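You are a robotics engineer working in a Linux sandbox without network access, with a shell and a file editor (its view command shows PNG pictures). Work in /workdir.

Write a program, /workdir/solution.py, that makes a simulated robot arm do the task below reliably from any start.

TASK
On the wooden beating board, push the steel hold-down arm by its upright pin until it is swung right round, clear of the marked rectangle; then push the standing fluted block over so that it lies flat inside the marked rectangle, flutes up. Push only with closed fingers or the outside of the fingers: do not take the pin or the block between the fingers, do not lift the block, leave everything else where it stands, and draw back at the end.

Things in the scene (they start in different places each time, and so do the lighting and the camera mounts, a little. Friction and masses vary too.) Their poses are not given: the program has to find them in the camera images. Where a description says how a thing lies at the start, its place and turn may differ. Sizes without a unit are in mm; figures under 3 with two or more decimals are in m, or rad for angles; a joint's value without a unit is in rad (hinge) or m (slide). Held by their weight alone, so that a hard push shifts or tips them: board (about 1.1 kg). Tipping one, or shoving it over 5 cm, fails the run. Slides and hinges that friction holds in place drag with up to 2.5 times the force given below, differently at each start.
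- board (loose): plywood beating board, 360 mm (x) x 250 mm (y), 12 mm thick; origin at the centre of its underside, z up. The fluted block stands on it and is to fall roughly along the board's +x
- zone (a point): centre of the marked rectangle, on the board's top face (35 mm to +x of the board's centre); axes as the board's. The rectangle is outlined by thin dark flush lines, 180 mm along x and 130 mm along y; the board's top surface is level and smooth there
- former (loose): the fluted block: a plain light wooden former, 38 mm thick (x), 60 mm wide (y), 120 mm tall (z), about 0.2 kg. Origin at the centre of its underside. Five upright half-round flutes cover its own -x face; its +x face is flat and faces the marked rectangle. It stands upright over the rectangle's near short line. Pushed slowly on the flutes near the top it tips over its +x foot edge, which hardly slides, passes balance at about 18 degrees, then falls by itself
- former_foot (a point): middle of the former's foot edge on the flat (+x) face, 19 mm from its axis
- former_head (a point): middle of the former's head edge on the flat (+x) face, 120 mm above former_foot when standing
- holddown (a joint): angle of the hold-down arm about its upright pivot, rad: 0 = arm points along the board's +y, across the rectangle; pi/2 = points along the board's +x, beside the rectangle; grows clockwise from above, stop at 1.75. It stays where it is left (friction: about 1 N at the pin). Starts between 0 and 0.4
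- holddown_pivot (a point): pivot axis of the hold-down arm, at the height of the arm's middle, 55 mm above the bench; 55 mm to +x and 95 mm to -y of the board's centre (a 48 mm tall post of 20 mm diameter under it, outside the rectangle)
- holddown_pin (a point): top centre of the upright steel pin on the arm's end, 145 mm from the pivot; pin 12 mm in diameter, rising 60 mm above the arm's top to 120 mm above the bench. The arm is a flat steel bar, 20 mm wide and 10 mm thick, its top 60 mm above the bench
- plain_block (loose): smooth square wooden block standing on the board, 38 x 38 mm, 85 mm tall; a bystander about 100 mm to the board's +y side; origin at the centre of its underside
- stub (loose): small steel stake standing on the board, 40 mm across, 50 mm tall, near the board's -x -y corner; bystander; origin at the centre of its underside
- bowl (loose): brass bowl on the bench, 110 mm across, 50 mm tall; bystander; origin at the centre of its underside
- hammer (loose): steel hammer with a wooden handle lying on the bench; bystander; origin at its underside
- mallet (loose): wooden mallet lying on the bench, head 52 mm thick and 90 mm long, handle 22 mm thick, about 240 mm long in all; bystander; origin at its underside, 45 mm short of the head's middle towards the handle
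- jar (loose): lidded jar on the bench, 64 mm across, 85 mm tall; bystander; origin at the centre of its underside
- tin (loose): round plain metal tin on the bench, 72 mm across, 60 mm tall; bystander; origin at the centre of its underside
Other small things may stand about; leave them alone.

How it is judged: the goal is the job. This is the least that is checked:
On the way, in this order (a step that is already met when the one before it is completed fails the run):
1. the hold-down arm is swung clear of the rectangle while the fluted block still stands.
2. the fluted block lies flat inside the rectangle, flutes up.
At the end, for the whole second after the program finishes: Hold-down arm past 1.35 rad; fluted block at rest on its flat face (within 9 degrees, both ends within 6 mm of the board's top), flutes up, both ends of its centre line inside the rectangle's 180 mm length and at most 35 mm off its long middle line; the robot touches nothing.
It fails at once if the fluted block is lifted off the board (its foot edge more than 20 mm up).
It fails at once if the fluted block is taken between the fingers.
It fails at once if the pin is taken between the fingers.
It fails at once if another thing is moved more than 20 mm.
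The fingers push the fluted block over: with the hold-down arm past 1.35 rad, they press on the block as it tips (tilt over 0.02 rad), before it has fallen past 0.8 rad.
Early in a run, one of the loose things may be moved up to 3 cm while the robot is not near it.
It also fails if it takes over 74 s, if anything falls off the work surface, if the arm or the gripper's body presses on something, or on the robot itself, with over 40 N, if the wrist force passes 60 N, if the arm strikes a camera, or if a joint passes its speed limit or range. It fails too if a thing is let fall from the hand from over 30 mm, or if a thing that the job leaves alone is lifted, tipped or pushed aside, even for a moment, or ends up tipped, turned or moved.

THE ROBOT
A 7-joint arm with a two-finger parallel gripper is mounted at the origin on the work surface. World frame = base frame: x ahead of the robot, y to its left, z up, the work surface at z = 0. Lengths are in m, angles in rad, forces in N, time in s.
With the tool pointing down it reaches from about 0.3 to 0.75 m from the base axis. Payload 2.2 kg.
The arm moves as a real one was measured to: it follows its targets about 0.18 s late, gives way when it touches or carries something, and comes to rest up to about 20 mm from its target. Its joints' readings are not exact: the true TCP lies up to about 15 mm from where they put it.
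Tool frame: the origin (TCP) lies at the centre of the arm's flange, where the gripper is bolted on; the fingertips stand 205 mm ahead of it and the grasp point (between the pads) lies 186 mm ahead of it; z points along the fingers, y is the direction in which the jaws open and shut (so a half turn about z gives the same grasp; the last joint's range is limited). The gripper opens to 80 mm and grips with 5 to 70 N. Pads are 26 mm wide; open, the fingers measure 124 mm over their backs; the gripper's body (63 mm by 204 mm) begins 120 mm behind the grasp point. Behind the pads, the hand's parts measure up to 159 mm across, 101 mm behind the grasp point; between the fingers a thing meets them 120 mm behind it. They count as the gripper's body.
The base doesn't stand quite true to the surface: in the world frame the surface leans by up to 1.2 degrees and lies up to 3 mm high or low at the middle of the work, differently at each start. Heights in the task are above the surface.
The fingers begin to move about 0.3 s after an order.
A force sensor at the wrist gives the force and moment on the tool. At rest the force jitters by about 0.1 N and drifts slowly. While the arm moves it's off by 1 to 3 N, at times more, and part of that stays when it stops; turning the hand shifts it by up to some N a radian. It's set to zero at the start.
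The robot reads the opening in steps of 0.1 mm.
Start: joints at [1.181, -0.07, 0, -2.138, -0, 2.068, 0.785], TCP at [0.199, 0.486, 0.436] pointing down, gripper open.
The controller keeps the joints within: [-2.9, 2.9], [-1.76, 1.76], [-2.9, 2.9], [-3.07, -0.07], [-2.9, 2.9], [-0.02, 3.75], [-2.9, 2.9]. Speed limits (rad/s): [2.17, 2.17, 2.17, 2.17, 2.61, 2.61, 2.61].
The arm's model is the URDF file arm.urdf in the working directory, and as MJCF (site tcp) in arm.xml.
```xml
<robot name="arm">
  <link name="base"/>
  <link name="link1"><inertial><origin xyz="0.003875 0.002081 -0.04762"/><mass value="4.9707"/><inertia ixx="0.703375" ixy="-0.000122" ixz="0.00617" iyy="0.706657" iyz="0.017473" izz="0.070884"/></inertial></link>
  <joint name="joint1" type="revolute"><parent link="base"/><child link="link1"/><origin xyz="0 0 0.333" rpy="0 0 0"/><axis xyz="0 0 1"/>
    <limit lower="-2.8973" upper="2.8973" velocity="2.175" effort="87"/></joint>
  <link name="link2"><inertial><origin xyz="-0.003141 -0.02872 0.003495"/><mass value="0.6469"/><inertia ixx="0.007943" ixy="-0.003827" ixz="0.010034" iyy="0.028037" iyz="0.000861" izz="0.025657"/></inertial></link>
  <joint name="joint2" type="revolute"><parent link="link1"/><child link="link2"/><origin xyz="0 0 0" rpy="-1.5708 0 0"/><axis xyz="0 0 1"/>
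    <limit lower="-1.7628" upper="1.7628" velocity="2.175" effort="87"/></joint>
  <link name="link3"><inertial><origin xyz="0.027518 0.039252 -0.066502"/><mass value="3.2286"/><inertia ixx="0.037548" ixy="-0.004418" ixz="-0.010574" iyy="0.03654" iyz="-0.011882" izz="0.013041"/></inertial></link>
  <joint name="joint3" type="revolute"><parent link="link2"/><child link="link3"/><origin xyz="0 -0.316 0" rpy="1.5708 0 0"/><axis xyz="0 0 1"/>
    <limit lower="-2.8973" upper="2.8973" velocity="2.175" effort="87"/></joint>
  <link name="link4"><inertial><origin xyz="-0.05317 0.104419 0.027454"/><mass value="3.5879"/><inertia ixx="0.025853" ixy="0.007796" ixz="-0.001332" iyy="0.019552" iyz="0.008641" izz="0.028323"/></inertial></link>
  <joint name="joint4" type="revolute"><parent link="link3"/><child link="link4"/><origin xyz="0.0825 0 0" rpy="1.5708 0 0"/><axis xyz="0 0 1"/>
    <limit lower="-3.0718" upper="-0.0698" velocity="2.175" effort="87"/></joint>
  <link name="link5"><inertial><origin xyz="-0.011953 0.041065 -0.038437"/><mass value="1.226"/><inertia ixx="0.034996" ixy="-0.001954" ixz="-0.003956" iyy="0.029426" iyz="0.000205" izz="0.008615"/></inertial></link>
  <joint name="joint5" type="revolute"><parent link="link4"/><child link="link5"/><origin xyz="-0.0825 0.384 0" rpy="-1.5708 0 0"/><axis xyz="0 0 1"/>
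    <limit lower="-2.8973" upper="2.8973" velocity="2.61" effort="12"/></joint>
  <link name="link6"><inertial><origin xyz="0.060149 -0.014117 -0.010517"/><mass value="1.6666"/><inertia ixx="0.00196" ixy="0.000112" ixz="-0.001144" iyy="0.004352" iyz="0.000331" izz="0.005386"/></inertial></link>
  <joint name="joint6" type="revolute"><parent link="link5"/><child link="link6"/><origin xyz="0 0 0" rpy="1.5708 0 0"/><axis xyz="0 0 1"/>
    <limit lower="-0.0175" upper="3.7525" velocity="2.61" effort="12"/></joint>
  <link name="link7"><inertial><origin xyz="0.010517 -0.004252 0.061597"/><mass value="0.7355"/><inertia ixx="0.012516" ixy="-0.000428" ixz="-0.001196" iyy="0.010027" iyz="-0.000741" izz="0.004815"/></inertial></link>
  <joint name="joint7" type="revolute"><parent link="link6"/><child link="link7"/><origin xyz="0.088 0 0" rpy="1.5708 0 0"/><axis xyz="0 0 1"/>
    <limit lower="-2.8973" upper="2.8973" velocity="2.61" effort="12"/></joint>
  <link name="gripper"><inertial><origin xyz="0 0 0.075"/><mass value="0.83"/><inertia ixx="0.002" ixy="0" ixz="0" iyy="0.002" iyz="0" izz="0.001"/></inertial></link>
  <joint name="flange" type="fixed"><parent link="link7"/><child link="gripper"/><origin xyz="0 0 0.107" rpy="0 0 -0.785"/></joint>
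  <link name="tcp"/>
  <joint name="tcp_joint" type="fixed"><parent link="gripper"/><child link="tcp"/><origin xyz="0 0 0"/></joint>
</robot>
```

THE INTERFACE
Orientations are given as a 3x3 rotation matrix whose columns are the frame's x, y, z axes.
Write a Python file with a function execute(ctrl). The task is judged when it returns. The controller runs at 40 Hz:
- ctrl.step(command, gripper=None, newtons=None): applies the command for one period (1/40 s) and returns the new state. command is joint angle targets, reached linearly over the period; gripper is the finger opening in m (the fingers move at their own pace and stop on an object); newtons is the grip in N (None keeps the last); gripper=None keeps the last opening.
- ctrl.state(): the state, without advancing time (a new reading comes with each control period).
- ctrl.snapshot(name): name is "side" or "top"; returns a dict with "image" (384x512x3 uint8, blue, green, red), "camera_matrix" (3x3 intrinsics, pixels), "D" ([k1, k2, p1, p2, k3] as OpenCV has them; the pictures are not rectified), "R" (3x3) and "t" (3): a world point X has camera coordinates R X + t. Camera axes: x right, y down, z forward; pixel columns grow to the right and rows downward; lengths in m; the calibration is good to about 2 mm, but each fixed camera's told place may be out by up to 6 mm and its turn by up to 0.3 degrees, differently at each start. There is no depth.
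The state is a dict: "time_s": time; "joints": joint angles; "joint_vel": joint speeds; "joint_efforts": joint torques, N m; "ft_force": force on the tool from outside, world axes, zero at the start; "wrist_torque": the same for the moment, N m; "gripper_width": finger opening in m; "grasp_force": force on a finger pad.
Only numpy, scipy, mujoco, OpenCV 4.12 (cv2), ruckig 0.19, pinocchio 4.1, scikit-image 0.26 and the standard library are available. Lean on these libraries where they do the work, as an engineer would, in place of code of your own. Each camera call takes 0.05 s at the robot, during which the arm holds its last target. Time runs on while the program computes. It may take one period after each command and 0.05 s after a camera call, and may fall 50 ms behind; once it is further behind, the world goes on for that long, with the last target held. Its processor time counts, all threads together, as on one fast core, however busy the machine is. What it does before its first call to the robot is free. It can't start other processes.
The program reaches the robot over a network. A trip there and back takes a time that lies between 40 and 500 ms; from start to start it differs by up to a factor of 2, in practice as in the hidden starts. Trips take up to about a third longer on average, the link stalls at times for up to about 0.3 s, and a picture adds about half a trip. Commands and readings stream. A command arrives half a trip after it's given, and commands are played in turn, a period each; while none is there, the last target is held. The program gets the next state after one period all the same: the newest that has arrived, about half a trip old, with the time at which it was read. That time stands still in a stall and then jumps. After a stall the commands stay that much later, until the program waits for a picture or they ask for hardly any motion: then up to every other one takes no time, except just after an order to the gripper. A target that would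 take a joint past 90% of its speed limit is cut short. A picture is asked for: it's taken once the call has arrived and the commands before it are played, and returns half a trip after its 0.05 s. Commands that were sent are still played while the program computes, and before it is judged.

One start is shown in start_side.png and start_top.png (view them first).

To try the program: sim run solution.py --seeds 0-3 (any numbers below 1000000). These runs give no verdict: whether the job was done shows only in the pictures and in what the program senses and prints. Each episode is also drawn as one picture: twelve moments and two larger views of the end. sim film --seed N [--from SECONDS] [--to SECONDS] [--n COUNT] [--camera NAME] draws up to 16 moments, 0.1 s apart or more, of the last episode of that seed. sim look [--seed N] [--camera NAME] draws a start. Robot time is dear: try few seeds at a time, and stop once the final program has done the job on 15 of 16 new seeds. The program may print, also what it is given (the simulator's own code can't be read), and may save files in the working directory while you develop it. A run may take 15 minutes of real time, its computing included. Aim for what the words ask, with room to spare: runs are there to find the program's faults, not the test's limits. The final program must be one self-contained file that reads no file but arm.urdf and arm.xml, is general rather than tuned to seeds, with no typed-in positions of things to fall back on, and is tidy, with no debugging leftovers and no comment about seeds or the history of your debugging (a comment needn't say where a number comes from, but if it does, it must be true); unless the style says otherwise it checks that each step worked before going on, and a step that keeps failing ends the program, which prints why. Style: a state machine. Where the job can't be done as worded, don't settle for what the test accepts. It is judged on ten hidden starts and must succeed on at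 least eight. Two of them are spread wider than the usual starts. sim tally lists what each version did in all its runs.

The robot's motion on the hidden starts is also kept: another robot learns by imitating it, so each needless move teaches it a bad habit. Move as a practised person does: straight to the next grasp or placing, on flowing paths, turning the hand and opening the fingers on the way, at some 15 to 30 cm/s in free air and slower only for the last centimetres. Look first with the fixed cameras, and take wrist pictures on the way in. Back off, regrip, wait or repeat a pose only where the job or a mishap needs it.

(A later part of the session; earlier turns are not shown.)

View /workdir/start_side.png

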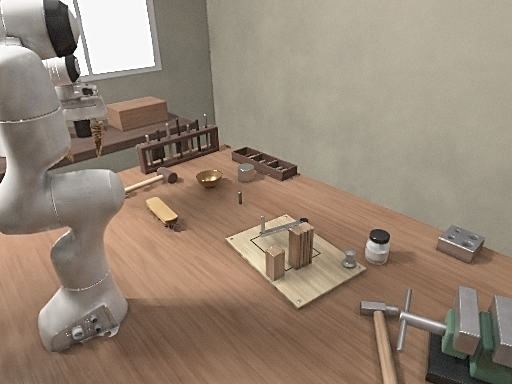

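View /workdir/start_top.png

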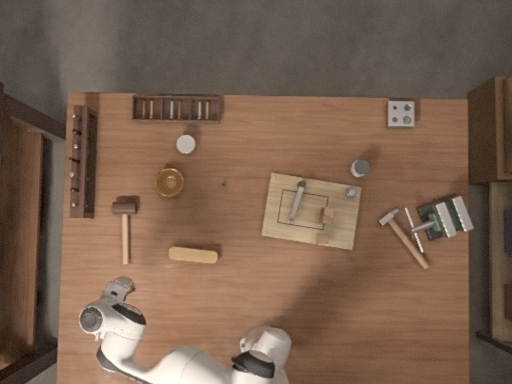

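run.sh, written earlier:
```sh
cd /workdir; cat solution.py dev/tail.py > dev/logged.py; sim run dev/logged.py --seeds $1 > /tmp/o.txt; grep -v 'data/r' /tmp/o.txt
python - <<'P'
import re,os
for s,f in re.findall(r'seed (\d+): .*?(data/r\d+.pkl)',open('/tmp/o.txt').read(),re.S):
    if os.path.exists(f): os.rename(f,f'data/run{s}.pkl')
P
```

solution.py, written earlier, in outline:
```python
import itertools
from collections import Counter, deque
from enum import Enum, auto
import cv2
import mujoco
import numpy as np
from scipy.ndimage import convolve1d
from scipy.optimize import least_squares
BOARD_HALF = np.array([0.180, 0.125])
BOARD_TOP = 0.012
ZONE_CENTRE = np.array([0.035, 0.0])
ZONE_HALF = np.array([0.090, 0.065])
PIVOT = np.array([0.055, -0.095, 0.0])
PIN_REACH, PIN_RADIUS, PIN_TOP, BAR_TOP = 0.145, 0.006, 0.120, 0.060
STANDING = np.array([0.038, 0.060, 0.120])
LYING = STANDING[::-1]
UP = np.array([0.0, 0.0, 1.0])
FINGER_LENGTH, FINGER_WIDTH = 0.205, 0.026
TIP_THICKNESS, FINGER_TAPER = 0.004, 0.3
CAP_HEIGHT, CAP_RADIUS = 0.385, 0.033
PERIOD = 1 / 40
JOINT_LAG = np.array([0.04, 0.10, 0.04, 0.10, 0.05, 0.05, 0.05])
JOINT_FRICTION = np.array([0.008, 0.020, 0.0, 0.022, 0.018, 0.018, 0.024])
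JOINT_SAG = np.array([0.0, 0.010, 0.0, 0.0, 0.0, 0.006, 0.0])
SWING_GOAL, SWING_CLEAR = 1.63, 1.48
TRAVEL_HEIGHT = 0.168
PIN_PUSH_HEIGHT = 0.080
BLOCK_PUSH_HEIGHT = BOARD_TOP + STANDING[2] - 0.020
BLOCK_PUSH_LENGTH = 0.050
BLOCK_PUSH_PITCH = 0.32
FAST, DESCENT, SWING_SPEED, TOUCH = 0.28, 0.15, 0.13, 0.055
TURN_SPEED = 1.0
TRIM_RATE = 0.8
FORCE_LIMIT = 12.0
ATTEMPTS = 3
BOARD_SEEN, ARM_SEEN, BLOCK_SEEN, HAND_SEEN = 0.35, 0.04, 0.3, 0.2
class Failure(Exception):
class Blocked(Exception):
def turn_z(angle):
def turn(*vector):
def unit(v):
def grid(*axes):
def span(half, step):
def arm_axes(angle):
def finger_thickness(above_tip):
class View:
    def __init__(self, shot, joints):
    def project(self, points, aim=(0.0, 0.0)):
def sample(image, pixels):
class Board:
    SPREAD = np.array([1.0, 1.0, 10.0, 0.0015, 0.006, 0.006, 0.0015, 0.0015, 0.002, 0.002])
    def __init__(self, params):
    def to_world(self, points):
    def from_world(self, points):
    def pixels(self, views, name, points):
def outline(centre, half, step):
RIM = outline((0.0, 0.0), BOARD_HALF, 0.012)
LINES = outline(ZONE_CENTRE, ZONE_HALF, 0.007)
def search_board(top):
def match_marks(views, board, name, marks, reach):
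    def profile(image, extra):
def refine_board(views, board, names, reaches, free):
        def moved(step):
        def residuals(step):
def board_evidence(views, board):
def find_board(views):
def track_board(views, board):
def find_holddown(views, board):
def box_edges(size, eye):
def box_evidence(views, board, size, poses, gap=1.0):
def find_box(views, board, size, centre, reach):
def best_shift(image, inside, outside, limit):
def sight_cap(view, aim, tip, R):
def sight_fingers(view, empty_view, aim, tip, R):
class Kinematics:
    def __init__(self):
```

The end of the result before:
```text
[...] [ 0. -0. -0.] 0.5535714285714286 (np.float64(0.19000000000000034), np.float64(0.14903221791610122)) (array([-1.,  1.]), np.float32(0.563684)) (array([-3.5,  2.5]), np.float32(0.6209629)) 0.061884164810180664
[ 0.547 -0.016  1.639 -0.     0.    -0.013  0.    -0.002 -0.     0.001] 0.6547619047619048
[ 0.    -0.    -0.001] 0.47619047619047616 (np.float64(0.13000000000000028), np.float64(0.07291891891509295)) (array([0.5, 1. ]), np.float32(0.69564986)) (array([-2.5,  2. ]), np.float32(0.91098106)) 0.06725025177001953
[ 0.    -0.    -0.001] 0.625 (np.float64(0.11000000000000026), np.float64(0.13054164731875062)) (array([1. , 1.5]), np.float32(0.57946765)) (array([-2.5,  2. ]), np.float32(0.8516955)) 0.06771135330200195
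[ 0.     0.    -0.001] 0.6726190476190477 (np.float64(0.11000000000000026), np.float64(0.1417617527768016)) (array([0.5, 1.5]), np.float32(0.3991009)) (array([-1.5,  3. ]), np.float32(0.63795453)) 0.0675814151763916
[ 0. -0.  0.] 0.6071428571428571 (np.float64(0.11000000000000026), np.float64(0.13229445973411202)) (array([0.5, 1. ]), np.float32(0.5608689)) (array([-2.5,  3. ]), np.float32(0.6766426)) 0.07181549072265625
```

```bash
cd /workdir; bash dev/run.sh 0-2
```

```text
seed 0: ran (15.01 s, 0.49 s of it while the program computed)
  peaks (forces smoothed over 0.04 s; joint_speed as a share of its limit): {'wrist_N': 2.94, 'joint_speed': 0.84}
  printed:
    0.7 survey b=[ 0.572 -0.123  1.131] a=0.19 blk=[-0.041  0.007  0.15 ] lean=0.3 f=-1 mis=[0. 0. 0.] trim=[0. 0. 0.]
    4.6 sight_hand b=[ 0.572 -0.123  1.131] a=0.19 blk=[-0.041  0.007  0.15 ] lean=0.3 f=-1 mis=[-2.316  3.131 -8.476] trim=[-2.493  0.029  7.908]
    10.0 check_swing b=[ 0.572 -0.123  1.13 ] a=1.59 blk=[-0.041  0.007  0.15 ] lean=0.3 f=-1 mis=[-2.316  3.131 -8.476] trim=[ 4.147  0.098 11.528]
    Done: hold-down arm at 1.59 rad, block lying 19 mm inside the lines
    13.6 check_block b=[ 0.572 -0.123  1.131] a=1.59 blk=[-0.041  0.007  0.15 ] lean=0.3 f=-1 mis=[-2.316  3.131 -8.476] trim=[15.52  -8.831  8.447]
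seed 1: ran (21.52 s, 0.66 s of it while the program computed)
  peaks (forces smoothed over 0.04 s; joint_speed as a share of its limit): {'wrist_N': 4.34, 'joint_speed': 0.9}
  printed:
    0.6 survey b=[ 0.562 -0.042  1.973] a=0.04 blk=[-0.049 -0.005  0.04 ] lean=0.3 f=-1 mis=[0. 0. 0.] trim=[0. 0. 0.]
    4.4 sight_hand b=[ 0.562 -0.042  1.973] a=0.03 blk=[-0.049 -0.005  0.04 ] lean=0.3 f=-1 mis=[-6.268  7.313 -8.256] trim=[ 1.783 -2.772  5.615]
    CHECK_SWING: the hold-down arm is only at 1.33 rad
    9.8 check_swing b=[ 0.581 -0.035  1.83 ] a=1.33 blk=[-0.049 -0.005  0.04 ] lean=0.3 f=-1 mis=[-6.268  7.313 -8.256] trim=[ 8.147 -1.228 14.293]
    12.5 sight_hand b=[ 0.58  -0.035  1.831] a=1.33 blk=[-0.049 -0.005  0.04 ] lean=0.3 f=-1 mis=[-7.771  8.567 -9.16 ] trim=[ 10.01  -12.925  12.437]
    16.6 check_swing b=[ 0.58  -0.035  1.832] a=1.59 blk=[-0.049 -0.005  0.04 ] lean=0.3 f=-1 mis=[-7.771  8.567 -9.16 ] trim=[ 9.856 -2.562 14.884]
    Done: hold-down arm at 1.59 rad, block lying 26 mm inside the lines
    20.1 check_block b=[ 0.58  -0.035  1.831] a=1.59 blk=[-0.049 -0.005  0.04 ] lean=0.3 f=-1 mis=[-7.771  8.567 -9.16 ] trim=[ 13.376 -12.038   4.967]
seed 2: ran (14.87 s, 0.45 s of it while the program computed)
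  peaks (forces smoothed over 0.04 s; joint_speed as a share of its limit): {'wrist_N': 2.89, 'joint_speed': 0.87}
  printed:
    0.7 survey b=[ 0.571 -0.115  1.201] a=0.22 blk=[-0.044  0.005  0.11 ] lean=0.3 f=-1 mis=[0. 0. 0.] trim=[0. 0. 0.]
    4.5 sight_hand b=[ 0.571 -0.115  1.202] a=0.21 blk=[-0.044  0.005  0.11 ] lean=0.3 f=-1 mis=[-1.976  6.989 -3.43 ] trim=[-3.092 -3.992  1.858]
    10.0 check_swing b=[ 0.571 -0.115  1.2  ] a=1.62 blk=[-0.044  0.005  0.11 ] lean=0.3 f=-1 mis=[-1.976  6.989 -3.43 ] trim=[ 3.709 -3.669  6.837]
    Done: hold-down arm at 1.63 rad, block lying 26 mm inside the lines
    13.5 check_block b=[ 0.571 -0.115  1.201] a=1.63 blk=[-0.044  0.005  0.11 ] lean=0.3 f=-1 mis=[-1.976  6.989 -3.43 ] trim=[ 15.139 -12.897   3.229]
seed 0 drawn, picture: /workdir/pics/film_31_0.png
seed 1 drawn, picture: /workdir/pics/film_31_1.png
seed 2 drawn, picture: /workdir/pics/film_31_2.png
3 run
```

View /workdir/pics/film_31_1.png

```bash
cd /workdir; sim tally; sim film --seed 1 --from 4.5 --to 9 --n 16 --camera side; cat > dev/t6.py <<'E'
import sys,pickle; sys.path.insert(0,'.')
from solution import *
np.set_printoptions(precision=1,suppress=True,linewidth=200)
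K=Kinematics(); shots,log=pickle.load(open(f'data/run{sys.argv[1]}.pkl','rb'))
b=find_board({n:View(d,s['joints']) for n,d,s,_ in shots[:2]})
P=np.array([l[2][:3] for l in log])
for k in range(0,len(log),5):
    q,st,pose,trim,mis,qr=log[k]; tip=K.forward(st['joints'])[0]+mis
    lo=max(0,k-50); i=lo+np.argmin(np.linalg.norm(P[lo:k+1]-tip,axis=1))
    print(f"{st['time_s']:.2f}",b.from_world(tip)*1e3,'err',(tip-P[i])@b.R*1e3,'lag',k-i,'trim',trim@b.R*1e3,'F',st['ft_force']@b.R,'v',st['joint_vel'])
E
python dev/t6.py 1
```

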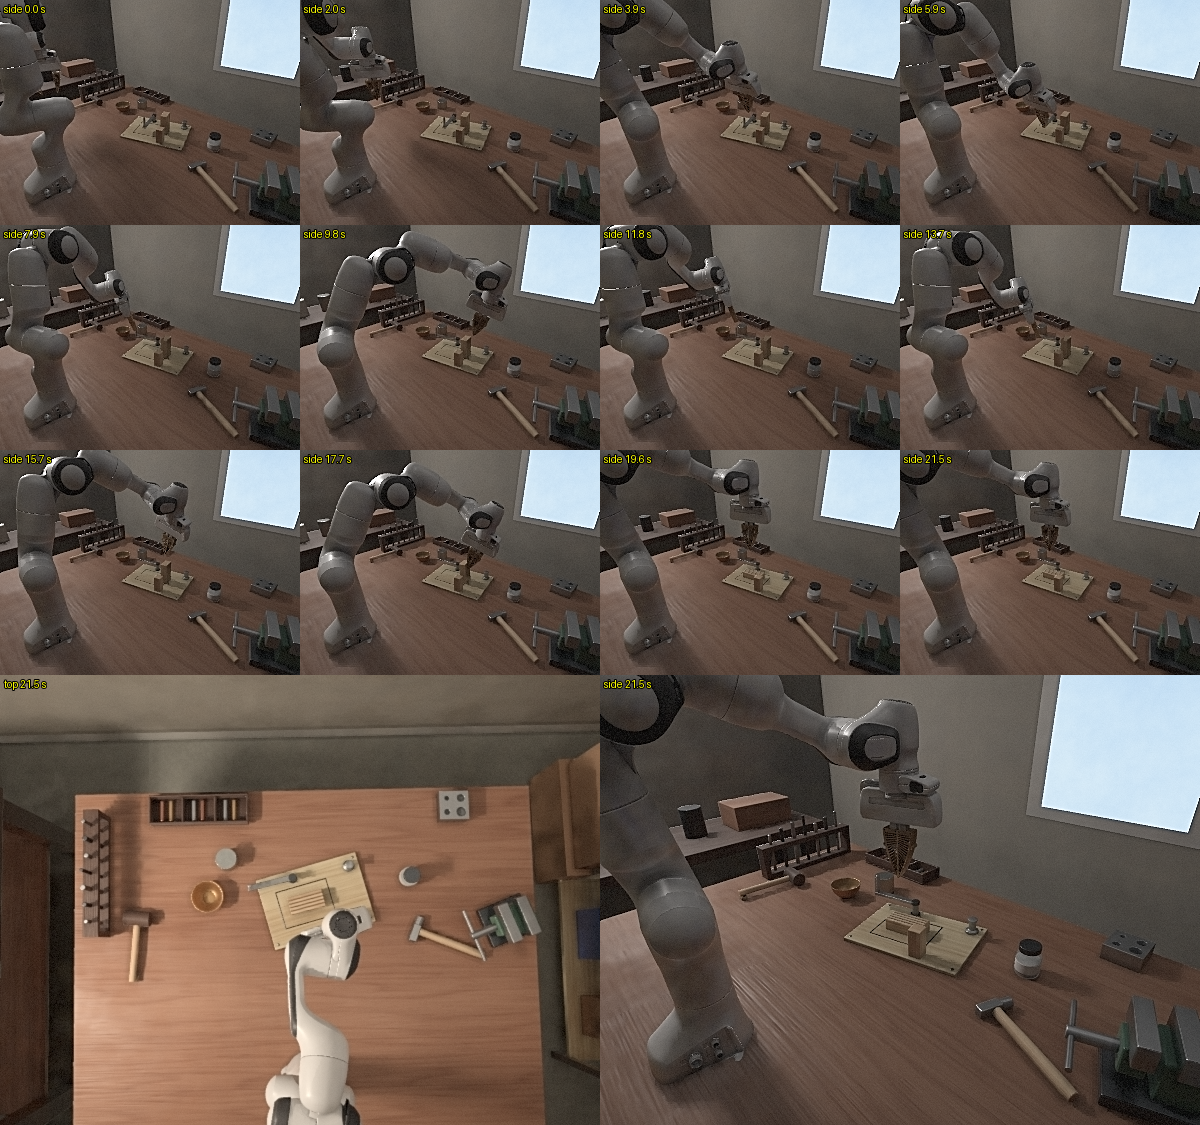

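```text
version 1, dev/grab.py: 2 runs, on seeds 0-1; peak wrist force 0 N, highest fall 0 mm, largest shift of a thing to be left alone 0 mm
version 2, dev/grab.py: 24 runs, on seeds 0-23; peak wrist force 0 N, highest fall 0 mm, largest shift of a thing to be left alone 0 mm
version 3, dev/probe.py: 2 runs, on seeds 3-4; peak wrist force 2 N, highest fall 0 mm, largest shift of a thing to be left alone 0 mm
version 4, dev/logged.py: 3 runs, on seeds 0-2; peak wrist force 4 N, highest fall 0 mm, largest shift of a thing to be left alone 19 mm
The program as it stands hasn't run.
picture: /workdir/pics/part_0_1.png
0.63 [630.1 128.9 222.1] err [0. 0. 0.] lag 0 trim [0. 0. 0.] F [ 0.1 -0.  -0.1] v [-0.  0.  0.  0.  0.  0. -0.]
0.78 [630.1 128.9 222.1] err [0. 0. 0.] lag 5 trim [0. 0. 0.] F [ 0.  0. -0.] v [-0. -0. -0. -0. -0. -0.  0.]
0.88 [630. 129. 222.] err [-0.  0. -0.] lag 8 trim [0. 0. 0.] F [ 0.3 -0.2  0.3] v [ 0. -0.  0. -0.  0.  0.  0.]
1.04 [629.1 129.8 219.7] err [-0.2  1.  -2.3] lag 9 trim [0. 0. 0.] F [-0.   0.1  0.4] v [-0. -0.  0. -0.  0.  0.  0.]
1.16 [627.9 129.6 218.1] err [-0.1  0.9 -3.8] lag 12 trim [-0.  -0.1  0.2] F [ 0.9  0.6 -0.3] v [-0.1 -0.   0.  -0.1 -0.   0.1  0. ]
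1.27 [620.5 127.4 216.5] err [ 0.8 -0.3 -4.7] lag 12 trim [-0.  -0.1  0.7] F [ 1.7 -0.4  0.5] v [-0.2 -0.2 -0.  -0.2 -0.   0.1  0. ]
1.39 [603.5 124.6 214.3] err [ 2.1 -0.7 -5.2] lag 12 trim [-0.1 -0.1  1.1] F [ 1.4 -0.9 -0.3] v [-0.3 -0.3 -0.  -0.4 -0.   0.2  0. ]
1.53 [570.9 120.5 211.9] err [-2.5 -1.2 -5.2] lag 12 trim [-0.1 -0.1  1.1] F [1.4 0.2 0.1] v [-0.4 -0.5 -0.  -0.6 -0.   0.2  0. ]
1.65 [538.4 117.  210.4] err [-1.7 -0.4 -3.8] lag 12 trim [-0.1 -0.1  1.1] F [ 1.5 -0.1 -0.4] v [-0.5 -0.5 -0.  -0.6 -0.   0.2  0. ]
1.79 [501.  114.3 208.5] err [ 2.4  2.1 -2. ] lag 11 trim [-0.1 -0.1  1.1] F [1.3 0.8 0.6] v [-0.5 -0.5 -0.  -0.5 -0.   0.2 -0.1]
1.88 [477.5 112.2 206.6] err [-0.4  2.6 -2. ] lag 13 trim [-0.1 -0.1  1.1] F [1.2 0.5 1.2] v [-0.5 -0.4 -0.  -0.5 -0.   0.2 -0.1]
2.03 [436.9 107.3 202.8] err [ 0.5  3.  -2.2] lag 12 trim [-0.1 -0.1  1.1] F [ 0.6  0.2 -0.1] v [-0.6 -0.3 -0.  -0.4 -0.   0.2 -0.1]
2.16 [402.2 102.8 199.2] err [ 0.4  2.9 -2.6] lag 12 trim [-0.1 -0.1  1.1] F [ 0.3 -0.8 -0.7] v [-0.7 -0.3 -0.  -0.4  0.   0.2 -0.2]
2.29 [365.7  98.1 195.6] err [-1.5  2.7 -3.2] lag 12 trim [-0.1 -0.1  1.1] F [-0.  -0.9  0.8] v [-0.7 -0.2 -0.  -0.3  0.1  0.2 -0.2]
2.42 [331.6  93.8 192.4] err [-1.   2.7 -3.4] lag 12 trim [-0.1 -0.1  1.1] F [-0.8  0.7  0.6] v [-0.7 -0.1  0.  -0.2  0.1  0.2 -0.3]
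2.54 [297.5  89.4 189.2] err [-0.6  2.7 -3.4] lag 12 trim [-0.1 -0.1  1.1] F [0.6 0.5 0.1] v [-0.7 -0.   0.  -0.2  0.1  0.3 -0.3]
2.66 [265.5  86.3 186.1] err [ 2.1  4.  -3.6] lag 12 trim [-0.1 -0.1  1.1] F [ 0.1 -0.2  1.4] v [-0.7  0.  -0.  -0.1  0.1  0.2 -0.3]
2.79 [230.3  87.5 179.3] err [ 1.5  9.6 -7.3] lag 12 trim [-0.1 -0.1  1.1] F [0.1 1.1 1.2] v [-0.6  0.1  0.  -0.1  0.1  0.3 -0.3]
2.92 [198.1  85.3 172.6] err [ -3.   11.  -11.5] lag 13 trim [-0.1 -0.1  1.1] F [ 0.1  1.4 -0.5] v [-0.6  0.2 -0.   0.   0.1  0.4 -0.3]
3.02 [168.2  77.6 172.4] err [ 1.7  7.7 -8.7] lag 13 trim [-0.1 -0.1  1.1] F [-0.4  1.5 -1.4] v [-0.6  0.3 -0.   0.2  0.1  0.4 -0.2]
3.16 [129.5  65.3 178.9] err [-2.6 -0.2  0.9] lag 13 trim [-0.1 -0.1  1.1] F [-0.6  0.1  0.5] v [-0.6  0.3 -0.   0.3  0.1  0.3 -0.2]
3.28 [ 93.8  58.5 180.6] err [ 2.9 -1.8  6.2] lag 12 trim [-0.1 -0.1  1.1] F [ 0.3  0.1 -0.3] v [-0.5  0.4 -0.   0.2  0.1  0.3 -0.2]
3.41 [ 60.8  54.5 178. ] err [ 0.9 -1.8  6.4] lag 12 trim [-0.1 -0.1  1.1] F [-0.9  0.3  0.1] v [-0.4  0.4 -0.   0.2  0.1  0.3 -0.1]
3.52 [ 36.   52.  174.6] err [-0.7 -1.4  5. ] lag 12 trim [-0.1 -0.1  1.1] F [ 0.2  2.1 -0.7] v [-0.3  0.3 -0.   0.2  0.1  0.2 -0.1]
3.65 [ 19.5  50.3 171.8] err [-0.1 -1.   3.8] lag 7 trim [-0.   0.   0.6] F [-0.5  0.8 -1.1] v [-0.1  0.2  0.   0.1  0.   0.1 -0. ]
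4.48 [ 22.2  51.7 163. ] err [ 0.  0. -0.] lag 4 trim [-3.2 -0.5  5.7] F [ 0.6  0.9 -0.2] v [ 0.  0. -0.  0.  0. -0. -0.]
4.61 [ 22.2  51.7 163. ] err [ 0.  0. -0.] lag 9 trim [-3.2 -0.5  5.7] F [ 0.6  0.9 -0.4] v [-0.  0. -0.  0.  0.  0. -0.]
4.72 [ 22.3  51.7 162.9] err [ 0. -0. -0.] lag 13 trim [-3.2 -0.5  5.7] F [ 0.5  0.9 -0.1] v [-0.  0. -0.  0.  0.  0.  0.]
4.87 [ 23.   52.6 158.7] err [ 1.6  0.9 -1. ] lag 12 trim [-3.2 -0.5  5.7] F [0.3 0.3 1.3] v [-0.   0.1 -0.  -0.   0.1  0.1 -0.1]
4.99 [ 25.4  57.7 140.3] err [ 7.   6.4 -0.6] lag 10 trim [-3.6 -0.8  5.7] F [-0.1  0.7  2.2] v [-0.   0.3 -0.  -0.2  0.2  0.3 -0.2]
5.11 [ 28.4  67.3 111.5] err [10.8 16.2  0.4] lag 7 trim [-4.3 -1.5  5.9] F [ 0.5  1.  -0.6] v [-0.   0.4  0.  -0.2  0.2  0.5 -0.2]
5.22 [29.1 73.2 86.2] err [ 9.9 22.5  0.6] lag 4 trim [-4.9 -2.3  5.8] F [ 0.8  0.9 -0.7] v [ 0.   0.4  0.  -0.1  0.2  0.5 -0.2]
5.37 [30.6 72.9 65.5] err [  5.3  23.8 -14.6] lag 3 trim [-5.  -3.4  6.1] F [ 0.   1.2 -1. ] v [ 0.1  0.3  0.   0.   0.2  0.3 -0.1]
5.48 [32.9 69.9 56.9] err [  5.   21.5 -23.1] lag 6 trim [-5.  -4.5  7.2] F [ 0.4  0.9 -1. ] v [0.1 0.1 0.  0.  0.1 0.2 0. ]
5.60 [36.2 66.  56.1] err [  3.   18.7 -23.9] lag 7 trim [-5.  -5.5  8.2] F [ 0.3  0.9 -0.3] v [ 0.1 -0.   0.  -0.   0.   0.1  0.1]
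5.73 [41.5 59.5 59.2] err [  0.6  12.9 -20.8] lag 7 trim [-4.9 -6.6  9.2] F [-0.6  3.4 -0.9] v [ 0.1 -0.1 -0.  -0.  -0.2  0.   0.3]
5.86 [45.8 55.5 63.5] err [  0.6   9.1 -16.5] lag 10 trim [-5.  -7.7 10.2] F [-1.5  4.2 -1.9] v [ 0.1 -0.1 -0.  -0.  -0.4 -0.   0.7]
5.99 [53.5 51.1 70.7] err [ 0.7  5.2 -9.3] lag 12 trim [-5.1 -8.4 11.2] F [-1.8  5.  -1.2] v [ 0.2 -0.2 -0.  -0.1 -0.8 -0.   1.3]
6.09 [65.  48.2 74.3] err [-0.1  3.7 -5.7] lag 13 trim [-5.1 -8.9 11.9] F [-0.6  3.8 -1.1] v [ 0.2 -0.2 -0.  -0.1 -0.9 -0.   1.5]
6.24 [86.4 42.  76.8] err [-0.7  3.  -3.2] lag 11 trim [-5.2 -9.2 12.4] F [ 0.8  4.1 -0.7] v [ 0.3 -0.   0.  -0.  -0.9 -0.   1.6]
6.37 [103.1  35.7  78.2] err [ 1.   2.6 -1.8] lag 11 trim [-5.2 -9.4 12.7] F [ 1.2  5.6 -3. ] v [ 0.3 -0.   0.   0.1 -0.8 -0.1  1.5]
6.48 [115.6  26.   83.2] err [-0.8  0.6  3.2] lag 11 trim [-5.3 -9.6 12.7] F [ 0.3  3.4 -1.3] v [ 0.3  0.   0.   0.2 -0.6 -0.3  1.3]
6.61 [128.4  18.5  84.6] err [1.4 0.5 4.6] lag 12 trim [-5.3 -9.6 12.2] F [ 1.   4.1 -1.3] v [ 0.3  0.1  0.   0.2 -0.5 -0.3  1.2]
6.74 [142.3   8.1  84.2] err [0.7 2.9 4.2] lag 11 trim [-5.5 -9.7 11.8] F [0.8 4.7 0.9] v [ 0.3  0.2  0.   0.3 -0.3 -0.3  1. ]
6.83 [150.4   0.1  84.1] err [2.2 2.1 4.1] lag 13 trim [-5.7 -9.9 11.4] F [ 2.   4.3 -1. ] v [ 0.3  0.2  0.   0.4 -0.2 -0.3  1. ]
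6.99 [164.6 -18.3  83.9] err [3.3 2.2 3.9] lag 11 trim [ -6.  -10.1  11. ] F [ 2.2  3.9 -0.2] v [ 0.3  0.3  0.   0.4 -0.1 -0.3  0.8]
7.11 [172.7 -32.5  83.7] err [4.  2.4 3.7] lag 11 trim [ -6.4 -10.3  10.6] F [3.7 3.5 0.4] v [ 0.2  0.3  0.   0.5 -0.  -0.3  0.7]
7.23 [179.8 -48.6  83.5] err [5.5 1.4 3.5] lag 11 trim [ -6.8 -10.4  10.2] F [ 2.4  3.7 -0.8] v [ 0.2  0.4  0.   0.5  0.  -0.3  0.6]
7.33 [183.8 -61.9  83.4] err [6.5 0.3 3.4] lag 12 trim [ -7.4 -10.6   9.9] F [3.  3.5 0.6] v [ 0.2  0.4  0.   0.5 -0.  -0.3  0.5]
7.47 [186.8 -78.4  82.6] err [7.  1.2 2.6] lag 9 trim [ -8.1 -10.6   9.6] F [3.  2.1 1.4] v [ 0.1  0.3  0.   0.4 -0.  -0.2  0.4]
7.58 [186.9 -86.8  81.1] err [ 7.1 -1.8  0.1] lag 9 trim [ -8.8 -10.6   9.4] F [3.  2.3 0.3] v [ 0.   0.2 -0.   0.3  0.  -0.1  0.2]
7.74 [185.8 -92.7  81.1] err [ 6.2 -7.2 -0.6] lag 13 trim [ -9.5 -10.2   9.5] F [ 1.6  3.  -1.5] v [ 0.  -0.  -0.   0.1  0.1 -0.1  0. ]
7.85 [183.9 -96.   93.6] err [  5.9 -11.7   4.2] lag 14 trim [-10.1  -9.3   9.3] F [ 2.5  0.5 -1.9] v [-0.  -0.3 -0.  -0.   0.1 -0.3 -0.2]
7.98 [175.3 -89.3 123.4] err [  2.5 -13.5   4.6] lag 13 trim [-10.3  -8.8   9.1] F [2.2 0.7 0.3] v [-0.1 -0.6  0.  -0.1  0.3 -0.4 -0.6]
8.11 [162.4 -78.6 152.4] err [  0.1 -11.2   8.2] lag 13 trim [-10.3  -8.8   9.1] F [2.7 0.6 1.7] v [-0.4 -0.6  0.  -0.3  0.6  0.1 -1.3]
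8.22 [145.  -68.5 164.8] err [-0.6 -6.9 11.6] lag 14 trim [-10.3  -8.8   9.1] F [2.7 1.4 1. ] v [-0.6 -0.3 -0.  -0.4  1.   0.4 -2.1]
8.35 [117.6 -59.2 164.7] err [-1.  -4.2  8.9] lag 14 trim [-10.3  -8.8   9.1] F [ 1.3  2.2 -0.2] v [-0.6 -0.  -0.  -0.1  1.2  0.2 -2.3]
8.48 [ 85.6 -52.3 165.7] err [ 0.3 -5.1  8. ] lag 13 trim [-10.3  -8.8   9.1] F [ 0.8  0.6 -0.8] v [-0.6  0.1 -0.   0.2  1.1 -0.2 -2.3]
8.61 [ 57.4 -45.6 166.6] err [-0.1 -4.9  7.2] lag 13 trim [-10.3  -8.8   9.1] F [ 1.9  1.  -1.2] v [-0.6  0.3  0.   0.6  0.9 -0.7 -2.3]
8.74 [ 24.7 -39.1 167.9] err [ 0.5 -6.2  6.6] lag 12 trim [-10.3  -8.8   9.1] F [-0.4  1.4 -1. ] v [-0.6  0.5  0.   0.8  0.5 -0.9 -1.8]
8.84 [ -0.5 -34.6 169.5] err [-2.5 -6.9  7. ] lag 13 trim [-10.3  -8.8   9.1] F [-1.1  1.   0.1] v [-0.6  0.6  0.   1.   0.2 -1.  -1.5]
8.94 [-24.4 -29.9 171. ] err [-4.2 -7.4  7.1] lag 14 trim [-10.3  -8.8   9.1] F [ 0.6  1.7 -1. ] v [-0.5  0.7  0.   1.1 -0.  -1.1 -1.2]
9.10 [-60.  -22.5 172.7] err [-1.  -9.1  6.6] lag 12 trim [-10.3  -8.8   9.1] F [-0.6  0.9 -0.2] v [-0.4  0.8 -0.   1.3 -0.2 -1.1 -1. ]
9.88 [-98.2  -7.6 162.8] err [-0. -0.  0.] lag 1 trim [-4.2 -6.9 14.4] F [-0.   0.6 -0.2] v [ 0.  0. -0.  0.  0. -0.  0.]
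9.99 [-98.2  -7.6 162.8] err [-0.  0.  0.] lag 6 trim [-4.2 -6.9 14.4] F [ 0.   0.9 -0.3] v [-0. -0. -0. -0. -0. -0. -0.]
10.12 [-98.2  -7.6 162.8] err [-0.  0.  0.] lag 11 trim [-4.2 -6.9 14.4] F [-0.1  0.7 -0.5] v [ 0. -0.  0. -0. -0.  0. -0.]
10.24 [-98.2  -7.6 162.8] err [-0.  0.  0.] lag 16 trim [-4.2 -6.9 14.4] F [-0.1  0.6 -0.2] v [ 0.  0.  0. -0. -0.  0.  0.]
10.38 [-97.2  -7.5 163. ] err [-0.1  0.4  0.3] lag 14 trim [-4.2 -6.9 14.4] F [-1.   0.5 -0.9] v [ 0.  -0.1  0.  -0.2  0.   0.2  0.2]
10.51 [-87.5 -13.5 166.8] err [ 0.2 -3.1  3.8] lag 12 trim [-4.1 -6.8 14.2] F [-2.6  0.2 -0.6] v [ 0.2 -0.4  0.  -0.6  0.2  0.5  0.4]
10.63 [-66.6 -22.5 169.6] err [-3.6 -5.3  6.1] lag 10 trim [-4.  -6.5 13.8] F [-1.4  0.1 -1. ] v [ 0.3 -0.6  0.  -1.   0.2  0.8  0.7]
10.75 [-42.7 -29.5 170. ] err [ 0.5 -6.9  6.1] lag 11 trim [-4.  -6.5 13.8] F [-0.2  0.4 -1. ] v [ 0.4 -0.7  0.  -1.2  0.1  1.   1. ]
10.87 [-16.3 -35.4 169.6] err [-0.1 -5.5  5.1] lag 11 trim [-4.  -6.5 13.8] F [0.5 2.3 0. ] v [ 0.5 -0.7  0.  -1.1 -0.   1.1  1.2]
11.01 [ 15.4 -41.  169.2] err [-1.2 -2.1  4. ] lag 10 trim [-4.  -6.5 13.8] F [ 0.2  1.8 -0.2] v [ 0.5 -0.6  0.  -0.9 -0.4  0.9  1.5]
11.13 [ 40.9 -45.9 169.3] err [-2.9  0.4  3.5] lag 10 trim [-4.  -6.5 13.8] F [ 0.5  1.3 -0.4] v [ 0.6 -0.4  0.  -0.7 -0.7  0.8  1.9]
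11.23 [ 61.8 -51.1 169.8] err [ 1.6 -0.4  3.7] lag 12 trim [-4.  -6.5 13.8] F [1.3 0.9 0.3] v [ 0.6 -0.3  0.  -0.4 -0.9  0.5  2.1]
11.39 [ 94.4 -60.5 172. ] err [ 1.5 -0.9  5.2] lag 11 trim [-4.  -6.5 13.8] F [-0.   1.1 -1.2] v [ 0.6 -0.1  0.  -0.1 -1.2  0.1  2.3]
11.51 [118.2 -68.5 174.4] err [-0.1 -1.8  7. ] lag 11 trim [-4.  -6.5 13.8] F [ 0.   1.3 -2. ] v [ 0.6  0.   0.   0.1 -1.1 -0.2  2.2]
11.59 [135.2 -73.1 176.6] err [ 0.2 -1.9  9. ] lag 12 trim [-4.  -6.5 13.8] F [2.3 1.9 0.3] v [ 0.5  0.1  0.   0.2 -0.7 -0.4  1.8]
11.77 [161.2 -78.2 174.8] err [ 5.1 -1.3  6.7] lag 0 trim [-4.  -6.5 13.1] F [2.1 0.6 0.4] v [ 0.3  0.2 -0.   0.2 -0.2 -0.3  0.7]
12.56 [167.8 -79.3 168.6] err [ 0.  0. -0.] lag 2 trim [-15.7  -4.1  12.6] F [ 0.9  0.9 -0. ] v [-0. -0. -0. -0.  0.  0.  0.]
12.63 [167.8 -79.3 168.6] err [ 0.  0. -0.] lag 7 trim [-15.7  -4.1  12.6] F [1.  1.  0.2] v [-0.  0.  0.  0.  0.  0.  0.]
12.81 [167.8 -79.3 168.6] err [ 0.  0. -0.] lag 12 trim [-15.7  -4.1  12.6] F [1.  1.  0.1] v [-0. -0.  0. -0. -0. -0.  0.]
12.93 [167.5 -79.1 168. ] err [-0.   0.1 -0.1] lag 13 trim [-15.7  -4.1  12.6] F [1.2 0.7 0.8] v [-0.  0. -0. -0. -0.  0.  0.]
13.05 [164.7 -75.7 160.2] err [1.  2.7 0.1] lag 12 trim [-15.7  -4.1  12.7] F [2.3 0.3 2.4] v [-0.1  0.1  0.  -0.2 -0.1  0.1  0. ]
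13.17 [157.2 -66.2 138. ] err [ 0.1 10.7  0.6] lag 10 trim [-15.8  -4.7  12.7] F [1.7 0.8 1.2] v [-0.2  0.3 -0.  -0.3 -0.1  0.4  0.1]
13.30 [150.1 -59.8 109.8] err [-6.1 16.9 -1.7] lag 8 trim [-15.4  -5.9  12.7] F [ 0.9  0.4 -0.2] v [-0.1  0.3 -0.  -0.1 -0.2  0.4  0.2]
13.43 [149.1 -58.5  86.5] err [-7.3 18.7 -4.2] lag 7 trim [-14.9  -7.2  12.9] F [ 0.8  1.6 -0.6] v [-0.   0.3  0.  -0.  -0.2  0.3  0.2]
13.53 [150.6 -59.8  72.8] err [ -6.8  18.9 -11.2] lag 9 trim [-14.4  -8.5  13.5] F [ 1.3  1.5 -1.1] v [ 0.   0.3  0.   0.  -0.2  0.3  0.2]
13.68 [152.6 -70.3  66.5] err [ -5.6  10.  -15.1] lag 12 trim [-13.8  -9.8  14.5] F [ 0.5  2.  -2.1] v [ 0.   0.1 -0.   0.2 -0.   0.1  0.1]
13.78 [153.5 -85.5  75.2] err [-6.5 -2.  -5.1] lag 14 trim [-13.2 -10.2  15.4] F [-0.1  0.4  0.3] v [ 0.1  0.1 -0.   0.3  0.  -0.   0. ]
13.93 [158.6 -99.1  85.8] err [-7.  -0.6  5.7] lag 8 trim [-12.5 -10.   15.4] F [1.1 1.2 0.3] v [ 0.1  0.1 -0.   0.3  0.  -0.2  0.2]
14.06 [ 162.3 -106.3   88.5] err [-3.9 -0.9  8.4] lag 10 trim [-11.9 -10.   14.7] F [0.1 2.7 0.1] v [ 0.1  0.2  0.   0.4  0.1 -0.3  0.3]
14.17 [ 163.3 -114.9   89.1] err [-3.1  1.2  9. ] lag 11 trim [-11.6 -10.   13.9] F [0.3 2.2 1.6] v [ 0.1  0.3 -0.   0.5  0.1 -0.3  0.3]
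14.31 [ 163.6 -128.4   88.1] err [-0.2  0.2 -0.9] lag 4 trim [-11.5 -10.3  13.6] F [0.2 1.6 1.4] v [ 0.   0.3 -0.   0.4  0.  -0.2  0.2]
14.41 [ 163.5 -134.2   87.4] err [-0.6 -4.9  1.1] lag 10 trim [-11.4 -10.1  13.5] F [0.7 1.4 0.4] v [ 0.   0.1 -0.   0.2  0.  -0.1  0.1]
14.54 [ 162.8 -138.2   98.2] err [  0.1 -12.    1.8] lag 12 trim [-11.4  -9.3  13.3] F [ 2.1 -0.  -1.9] v [ 0.  -0.3  0.  -0.   0.  -0.2 -0.1]
14.68 [ 159.7 -131.5  126.6] err [  0.9 -13.8   2.7] lag 12 trim [-11.4  -9.3  13.3] F [ 1.8 -0.6 -0.7] v [-0.  -0.6  0.  -0.1  0.2 -0.4 -0.4]
14.81 [ 151.6 -119.4  157. ] err [  3.8 -11.6  10. ] lag 12 trim [-11.4  -9.3  13.3] F [2.7 0.3 1. ] v [-0.3 -0.6  0.  -0.4  0.4  0.2 -1.1]
14.93 [ 135.3 -107.4  168.8] err [-0.3 -5.7 15.7] lag 14 trim [-11.4  -9.3  13.3] F [2.  1.1 1.1] v [-0.6 -0.4 -0.  -0.6  0.8  0.5 -1.9]
15.04 [109.  -94.9 167.9] err [-0.9 -3.5 12. ] lag 14 trim [-11.4  -9.3  13.3] F [0.8 1.3 0.3] v [-0.7 -0.2 -0.  -0.3  1.1  0.4 -2.3]
15.18 [ 73.  -81.7 165.4] err [ 0.3 -4.9  7.2] lag 12 trim [-11.4  -9.3  13.3] F [-0.2  1.  -1.7] v [-0.6 -0.  -0.   0.   1.1 -0.  -2.3]
15.27 [ 53.2 -75.9 168.1] err [-3.5 -5.3  8.9] lag 14 trim [-11.4  -9.3  13.3] F [ 1.5  1.  -0.1] v [-0.6  0.  -0.   0.2  1.1 -0.3 -2.3]
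15.40 [ 25.  -63.9 171.3] err [ 0.2 -5.7 10.2] lag 13 trim [-11.4  -9.3  13.3] F [0.1 0.8 0.5] v [-0.6  0.3  0.   0.5  0.7 -0.7 -1.9]
15.53 [ -3.  -53.1 172.4] err [-1.3 -5.3  9.7] lag 13 trim [-11.4  -9.3  13.3] F [ 1.2  1.3 -0.1] v [-0.6  0.4  0.   0.8  0.3 -0.9 -1.6]
15.68 [-33.9 -42.3 174. ] err [-0.2 -7.   9.4] lag 12 trim [-11.4  -9.3  13.3] F [ 1.1  1.4 -0.9] v [-0.5  0.6  0.   1.   0.1 -1.  -1.3]
15.79 [-59.3 -33.7 175.4] err [-4.5 -6.7  9.5] lag 13 trim [-11.4  -9.3  13.3] F [-0.   0.5 -0.7] v [-0.4  0.7  0.   1.1  0.  -1.  -1. ]
16.63 [-97.8 -13.7 166.4] err [-0. -0.  0.] lag 0 trim [-6. -8. 15.] F [-0.1  0.7 -0.4] v [ 0. -0. -0. -0. -0.  0.  0.]
16.77 [-97.8 -13.7 166.4] err [-0.  0. -0.] lag 5 trim [-6. -8. 15.] F [-0.1  0.6 -0.3] v [ 0. -0. -0. -0.  0.  0.  0.]
16.87 [-97.8 -13.7 166.4] err [-0.  0. -0.] lag 10 trim [-6. -8. 15.] F [-0.1  0.6 -0.2] v [-0.  0. -0.  0.  0.  0. -0.]
17.01 [-97.7 -13.7 166.4] err [ 0.   0.1 -0. ] lag 13 trim [-6. -8. 15.] F [-0.1  0.8  0. ] v [ 0.  0. -0.  0.  0.  0. -0.]
17.13 [-94.7 -10.5 160.2] err [1.3 2.8 0.6] lag 11 trim [-6.1 -8.  15. ] F [0.2 0.5 1.1] v [ 0.   0.  -0.  -0.2  0.   0.1 -0. ]
17.27 [-86.9  -5.  137.4] err [4.3 7.8 0.1] lag 9 trim [-6.3 -8.6 14.9] F [-0.7  1.3 -0.4] v [ 0.1  0.1  0.  -0.3 -0.   0.3 -0. ]
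17.38 [-81.2  -4.3 118. ] err [3.9 9.1 2.9] lag 6 trim [-6.8 -9.4 14.8] F [-0.7  1.4 -1.7] v [ 0.1  0.1  0.  -0.3 -0.   0.4 -0. ]
17.52 [-72.8  -7.9  97.5] err [  0.7   6.9 -14.6] lag 2 trim [ -6.9 -10.2  15.3] F [ 0.1  0.2 -1.7] v [ 0.1  0.1  0.  -0.1  0.1  0.2  0. ]
17.65 [-66.9 -14.5  94.3] err [ -0.2   1.2 -17.9] lag 2 trim [ -7.  -10.8  16.3] F [-0.3  1.1 -1.5] v [ 0.1 -0.  -0.   0.   0.1  0.1  0. ]
17.75 [-65.1 -20.5 100.9] err [ -1.2  -4.5 -11.3] lag 5 trim [ -7.  -10.6  17.3] F [ 0.1  0.8 -1. ] v [ 0.1 -0.2 -0.  -0.   0.1  0.   0. ]
17.89 [-62.6 -26.8 117.3] err [ -1.3 -10.5   5.2] lag 8 trim [-6.9 -9.9 17.7] F [-0.2 -0.3  0.8] v [ 0.1 -0.2 -0.  -0.1  0.  -0.   0.1]
18.02 [-56.5 -28.2 126.4] err [ -0.7 -11.3  14.3] lag 9 trim [-6.8 -8.9 16.9] F [-0.1  0.6  0.5] v [ 0.1 -0.2 -0.  -0.2  0.   0.   0.1]
18.11 [-50.9 -28.3 128.2] err [ -2.  -10.5  16.1] lag 9 trim [-6.7 -7.8 15.8] F [-0.3  0.1  0.3] v [ 0.1 -0.1  0.  -0.2  0.   0.1  0.1]
18.27 [-41.1 -27.7 125.6] err [-0.4 -9.  13.5] lag 8 trim [-6.6 -6.8 14.8] F [-0.1  0.3  0. ] v [ 0.1 -0.1 -0.  -0.2  0.   0.1  0. ]
18.39 [-33.9 -27.1 122.2] err [-9.1 -6.4  5.2] lag 0 trim [-6.4 -6.  13.8] F [-0.4  0.1 -0.5] v [ 0.1 -0.1  0.  -0.2  0.   0.1  0. ]
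18.52 [-27.  -26.8 120.1] err [-2.9 -6.   1. ] lag 4 trim [-5.8 -5.4 13.6] F [ 0.1  0.7 -0.1] v [ 0.1 -0.1  0.  -0.2  0.   0.1  0. ]
18.65 [-20.4 -26.8 120.8] err [ 3.3 -6.  -0.7] lag 8 trim [-5.7 -4.8 13.5] F [ 0.3  0.8 -1.2] v [ 0.1 -0.1  0.  -0.1  0.  -0.   0. ]
18.77 [-16.1 -27.9 129.6] err [ 6.9 -7.1 -1.4] lag 10 trim [-6.2 -4.2 13.6] F [ 1.   1.  -1.4] v [ 0.  -0.2  0.  -0.  -0.  -0.2  0.1]
18.89 [-13.4 -26.3 147.7] err [ 9.1 -8.9  1.6] lag 11 trim [-6.9 -3.4 13.6] F [-0.4  0.2  0.5] v [-0.  -0.4 -0.  -0.  -0.2 -0.3  0.1]
19.00 [-14.3 -15.1 165.8] err [ 7.  -5.4  7.6] lag 13 trim [-6.9 -3.4 13.6] F [-0.2 -0.7 -1.3] v [ 0.  -0.6 -0.  -0.4 -0.4 -0.   0.2]
19.13 [-16.4   9.5 190.2] err [ 0.8 -8.9  6.2] lag 12 trim [-6.9 -3.4 13.6] F [-1.8  0.9 -1.1] v [ 0.  -1.   0.  -0.8 -0.6  0.2  0.3]
19.27 [-13.2  41.4 219.6] err [-0.6 -9.4  9.4] lag 11 trim [-6.9 -3.4 13.6] F [-0.8 -0.5  0.4] v [ 0.1 -1.1 -0.  -0.8 -0.6  0.1  0.4]
19.38 [ -7.7  64.7 240.6] err [ 1.5 -9.3 11.5] lag 11 trim [-6.9 -3.4 13.6] F [0.  0.8 1.1] v [ 0.1 -1.  -0.  -0.7 -0.5  0.1  0.3]
```

View /workdir/pics/part_0_1.png

```bash
cd /workdir; cat > dev/ident.py <<'E'
import sys,pickle,glob; sys.path.insert(0,'.')
from solution import *
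from scipy.signal import savgol_filter
np.set_printoptions(precision=4,suppress=True,linewidth=200)
K=Kinematics(); m,d=K.model,K.data
def dyn(q,v,a):
    d.qpos[:]=q; d.qvel[:]=0; d.qacc[:]=0; mujoco.mj_inverse(m,d); g=d.qfrc_inverse.copy()
    d.qvel[:]=v; d.qacc[:]=a; mujoco.mj_inverse(m,d); return g,d.qfrc_inverse-g
for f in sys.argv[1:]:
    shots,log=pickle.load(open(f,'rb'))
    cuts=sorted(set(s[3] for s in shots)); segs=[]
    for a,b in zip(cuts,cuts[1:]):
        L=log[a:b]; C=np.array([l[0] for l in L]); T=np.array([l[1]['time_s'] for l in L]); k=np.arange(len(L))
        tc=k/40+np.median(T-k/40)
        Tu,iu=np.unique(T,return_index=True); t=np.arange(Tu[0],Tu[-1],1/40)
        g=lambda key:np.array([np.interp(t,Tu,np.array([l[1][key][j] for l in L])[iu]) for j in range(7)]).T
        Q,V,E=g('joints'),g('joint_vel'),g('joint_efforts'); A=savgol_filter(V,7,2,deriv=1,delta=1/40,axis=0)
        G,I=map(np.array,zip(*[dyn(*x) for x in zip(Q,V,A)]))
        segs.append((t,tc,C,Q,V,A,E,G,I))
    def fit(ds,mode):
        out=[];tot=0
        for j in (0,1,2,3,4,5,6):
            X=[];Y=[]
            for dl,(t,tc,C,Q,V,A,E,G,I) in zip(ds,segs):
                y=np.interp(t-dl,tc,C[:,j])-Q[:,j]; ok=abs(V[:,j])>(.02 if mode else -1)
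                X.append((np.c_[I[:,j],V[:,j],np.sign(V[:,j]),np.ones(len(t))] if mode else np.c_[E[:,j]-G[:,j],V[:,j],0*t,np.ones(len(t))])[ok]);Y.append(y[ok])
            X=np.vstack(X);Y=np.concatenate(Y)
            if len(Y)<10: out.append(np.zeros(5)); continue
            p=np.linalg.lstsq(X,Y)[0]; r=np.std(Y-X@p); out.append(np.r_[p,r]); tot+=r*r*(j<6)
        return tot,np.array(out)
    for mode in (0,1):
        best=min(np.arange(0,.7,.01),key=lambda x:fit([x]*len(segs),mode)[0]); ds=[best]*len(segs)
        for it in range(2):
          for i in range(len(segs)):
            ds[i]=min(np.arange(0,.7,.005),key=lambda x:fit(ds[:i]+[x]+ds[i+1:],mode)[0])
        print(f,mode,np.array(ds)); print(fit(ds,mode)[1].T)
E
python dev/ident.py data/run[012].pkl
```

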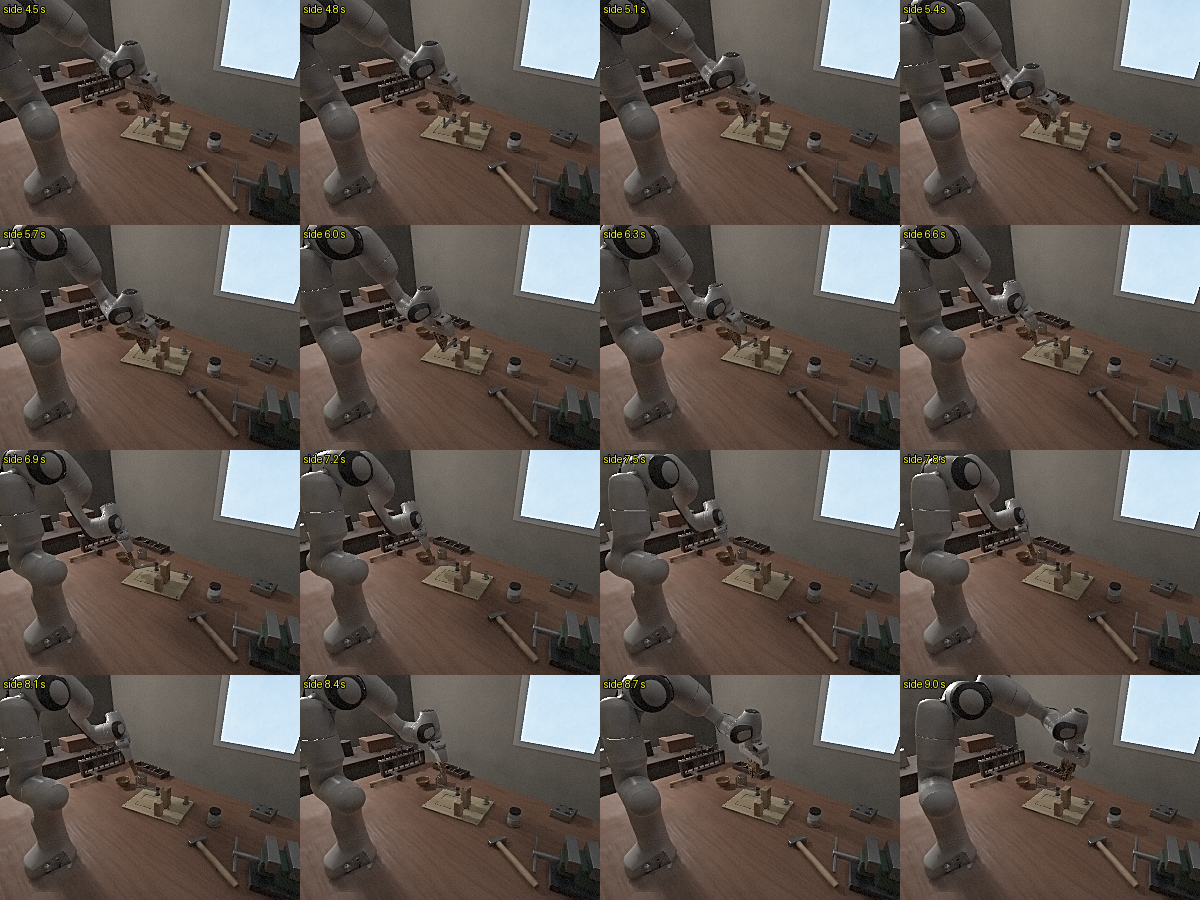

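```text
data/run0.pkl 0 [0.34  0.335 0.32 ]
[[ 0.0033  0.002  -0.0006  0.0016  0.0206  0.007   0.0423]
 [ 0.0468  0.1438  0.1309  0.1473  0.0422  0.0911  0.0529]
 [ 0.      0.      0.      0.      0.      0.      0.    ]
 [ 0.0011 -0.0052  0.0035 -0.0018 -0.0022 -0.0003  0.003 ]
 [ 0.0041  0.0122  0.0023  0.0144  0.0044  0.0123  0.0089]]
data/run0.pkl 1 [0.335 0.335 0.325]
[[ 0.0021  0.0012  0.     -0.0006 -0.0129 -0.0249 -0.0609]
 [ 0.0434  0.1238  0.      0.1401  0.0425  0.081   0.0539]
 [ 0.0053  0.012   0.      0.0069  0.0179  0.0082  0.0229]
 [-0.001  -0.0089  0.     -0.0002 -0.0006  0.0004  0.0034]
 [ 0.0037  0.011   0.      0.0114  0.0026  0.0089  0.0086]]
data/run1.pkl 0 [0.3   0.305 0.285 0.305 0.305]
[[ 0.0021  0.0038  0.0005  0.0044  0.0201  0.0207  0.0361]
 [ 0.0677  0.1488 -0.0876  0.1517  0.0559  0.0873  0.0737]
 [ 0.      0.      0.      0.      0.      0.      0.    ]
 [-0.0009 -0.005   0.003  -0.0061 -0.0001 -0.0045  0.0003]
 [ 0.0041  0.0135  0.0023  0.0171  0.0074  0.0129  0.0099]]
data/run1.pkl 1 [0.305 0.315 0.295 0.315 0.315]
[[ 0.0016  0.0025  0.     -0.0007 -0.0233 -0.025  -0.0578]
 [ 0.0561  0.1182  0.      0.125   0.0464  0.0707  0.0623]
 [ 0.0036  0.0151  0.      0.0162  0.0182  0.0152  0.0211]
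 [-0.0019 -0.0114  0.      0.0001  0.0018 -0.0022  0.0001]
 [ 0.0041  0.0117  0.      0.013   0.0058  0.009   0.0085]]
data/run2.pkl 0 [0.34  0.46  0.325]
[[ 0.0043  0.0008 -0.0006 -0.0005  0.0194  0.0059  0.0401]
 [ 0.0099  0.1182  0.1557  0.1241  0.0177  0.0669  0.0269]
 [ 0.      0.      0.      0.      0.      0.      0.    ]
 [ 0.0018 -0.0079  0.004   0.     -0.0019 -0.0002  0.0032]
 [ 0.0049  0.0123  0.0025  0.0149  0.0058  0.012   0.0084]]
data/run2.pkl 1 [0.355 0.48  0.345]
[[ 0.0017 -0.0009  0.     -0.004  -0.0286 -0.0132 -0.0869]
 [-0.015   0.0814  0.      0.0984 -0.0016  0.0406  0.0084]
 [ 0.007   0.0086  0.      0.0036  0.0173  0.0057  0.0216]
 [-0.0011 -0.0097  0.     -0.0005  0.0001 -0.0001  0.0037]
 [ 0.0046  0.0112  0.      0.0138  0.0044  0.0097  0.0074]]
```

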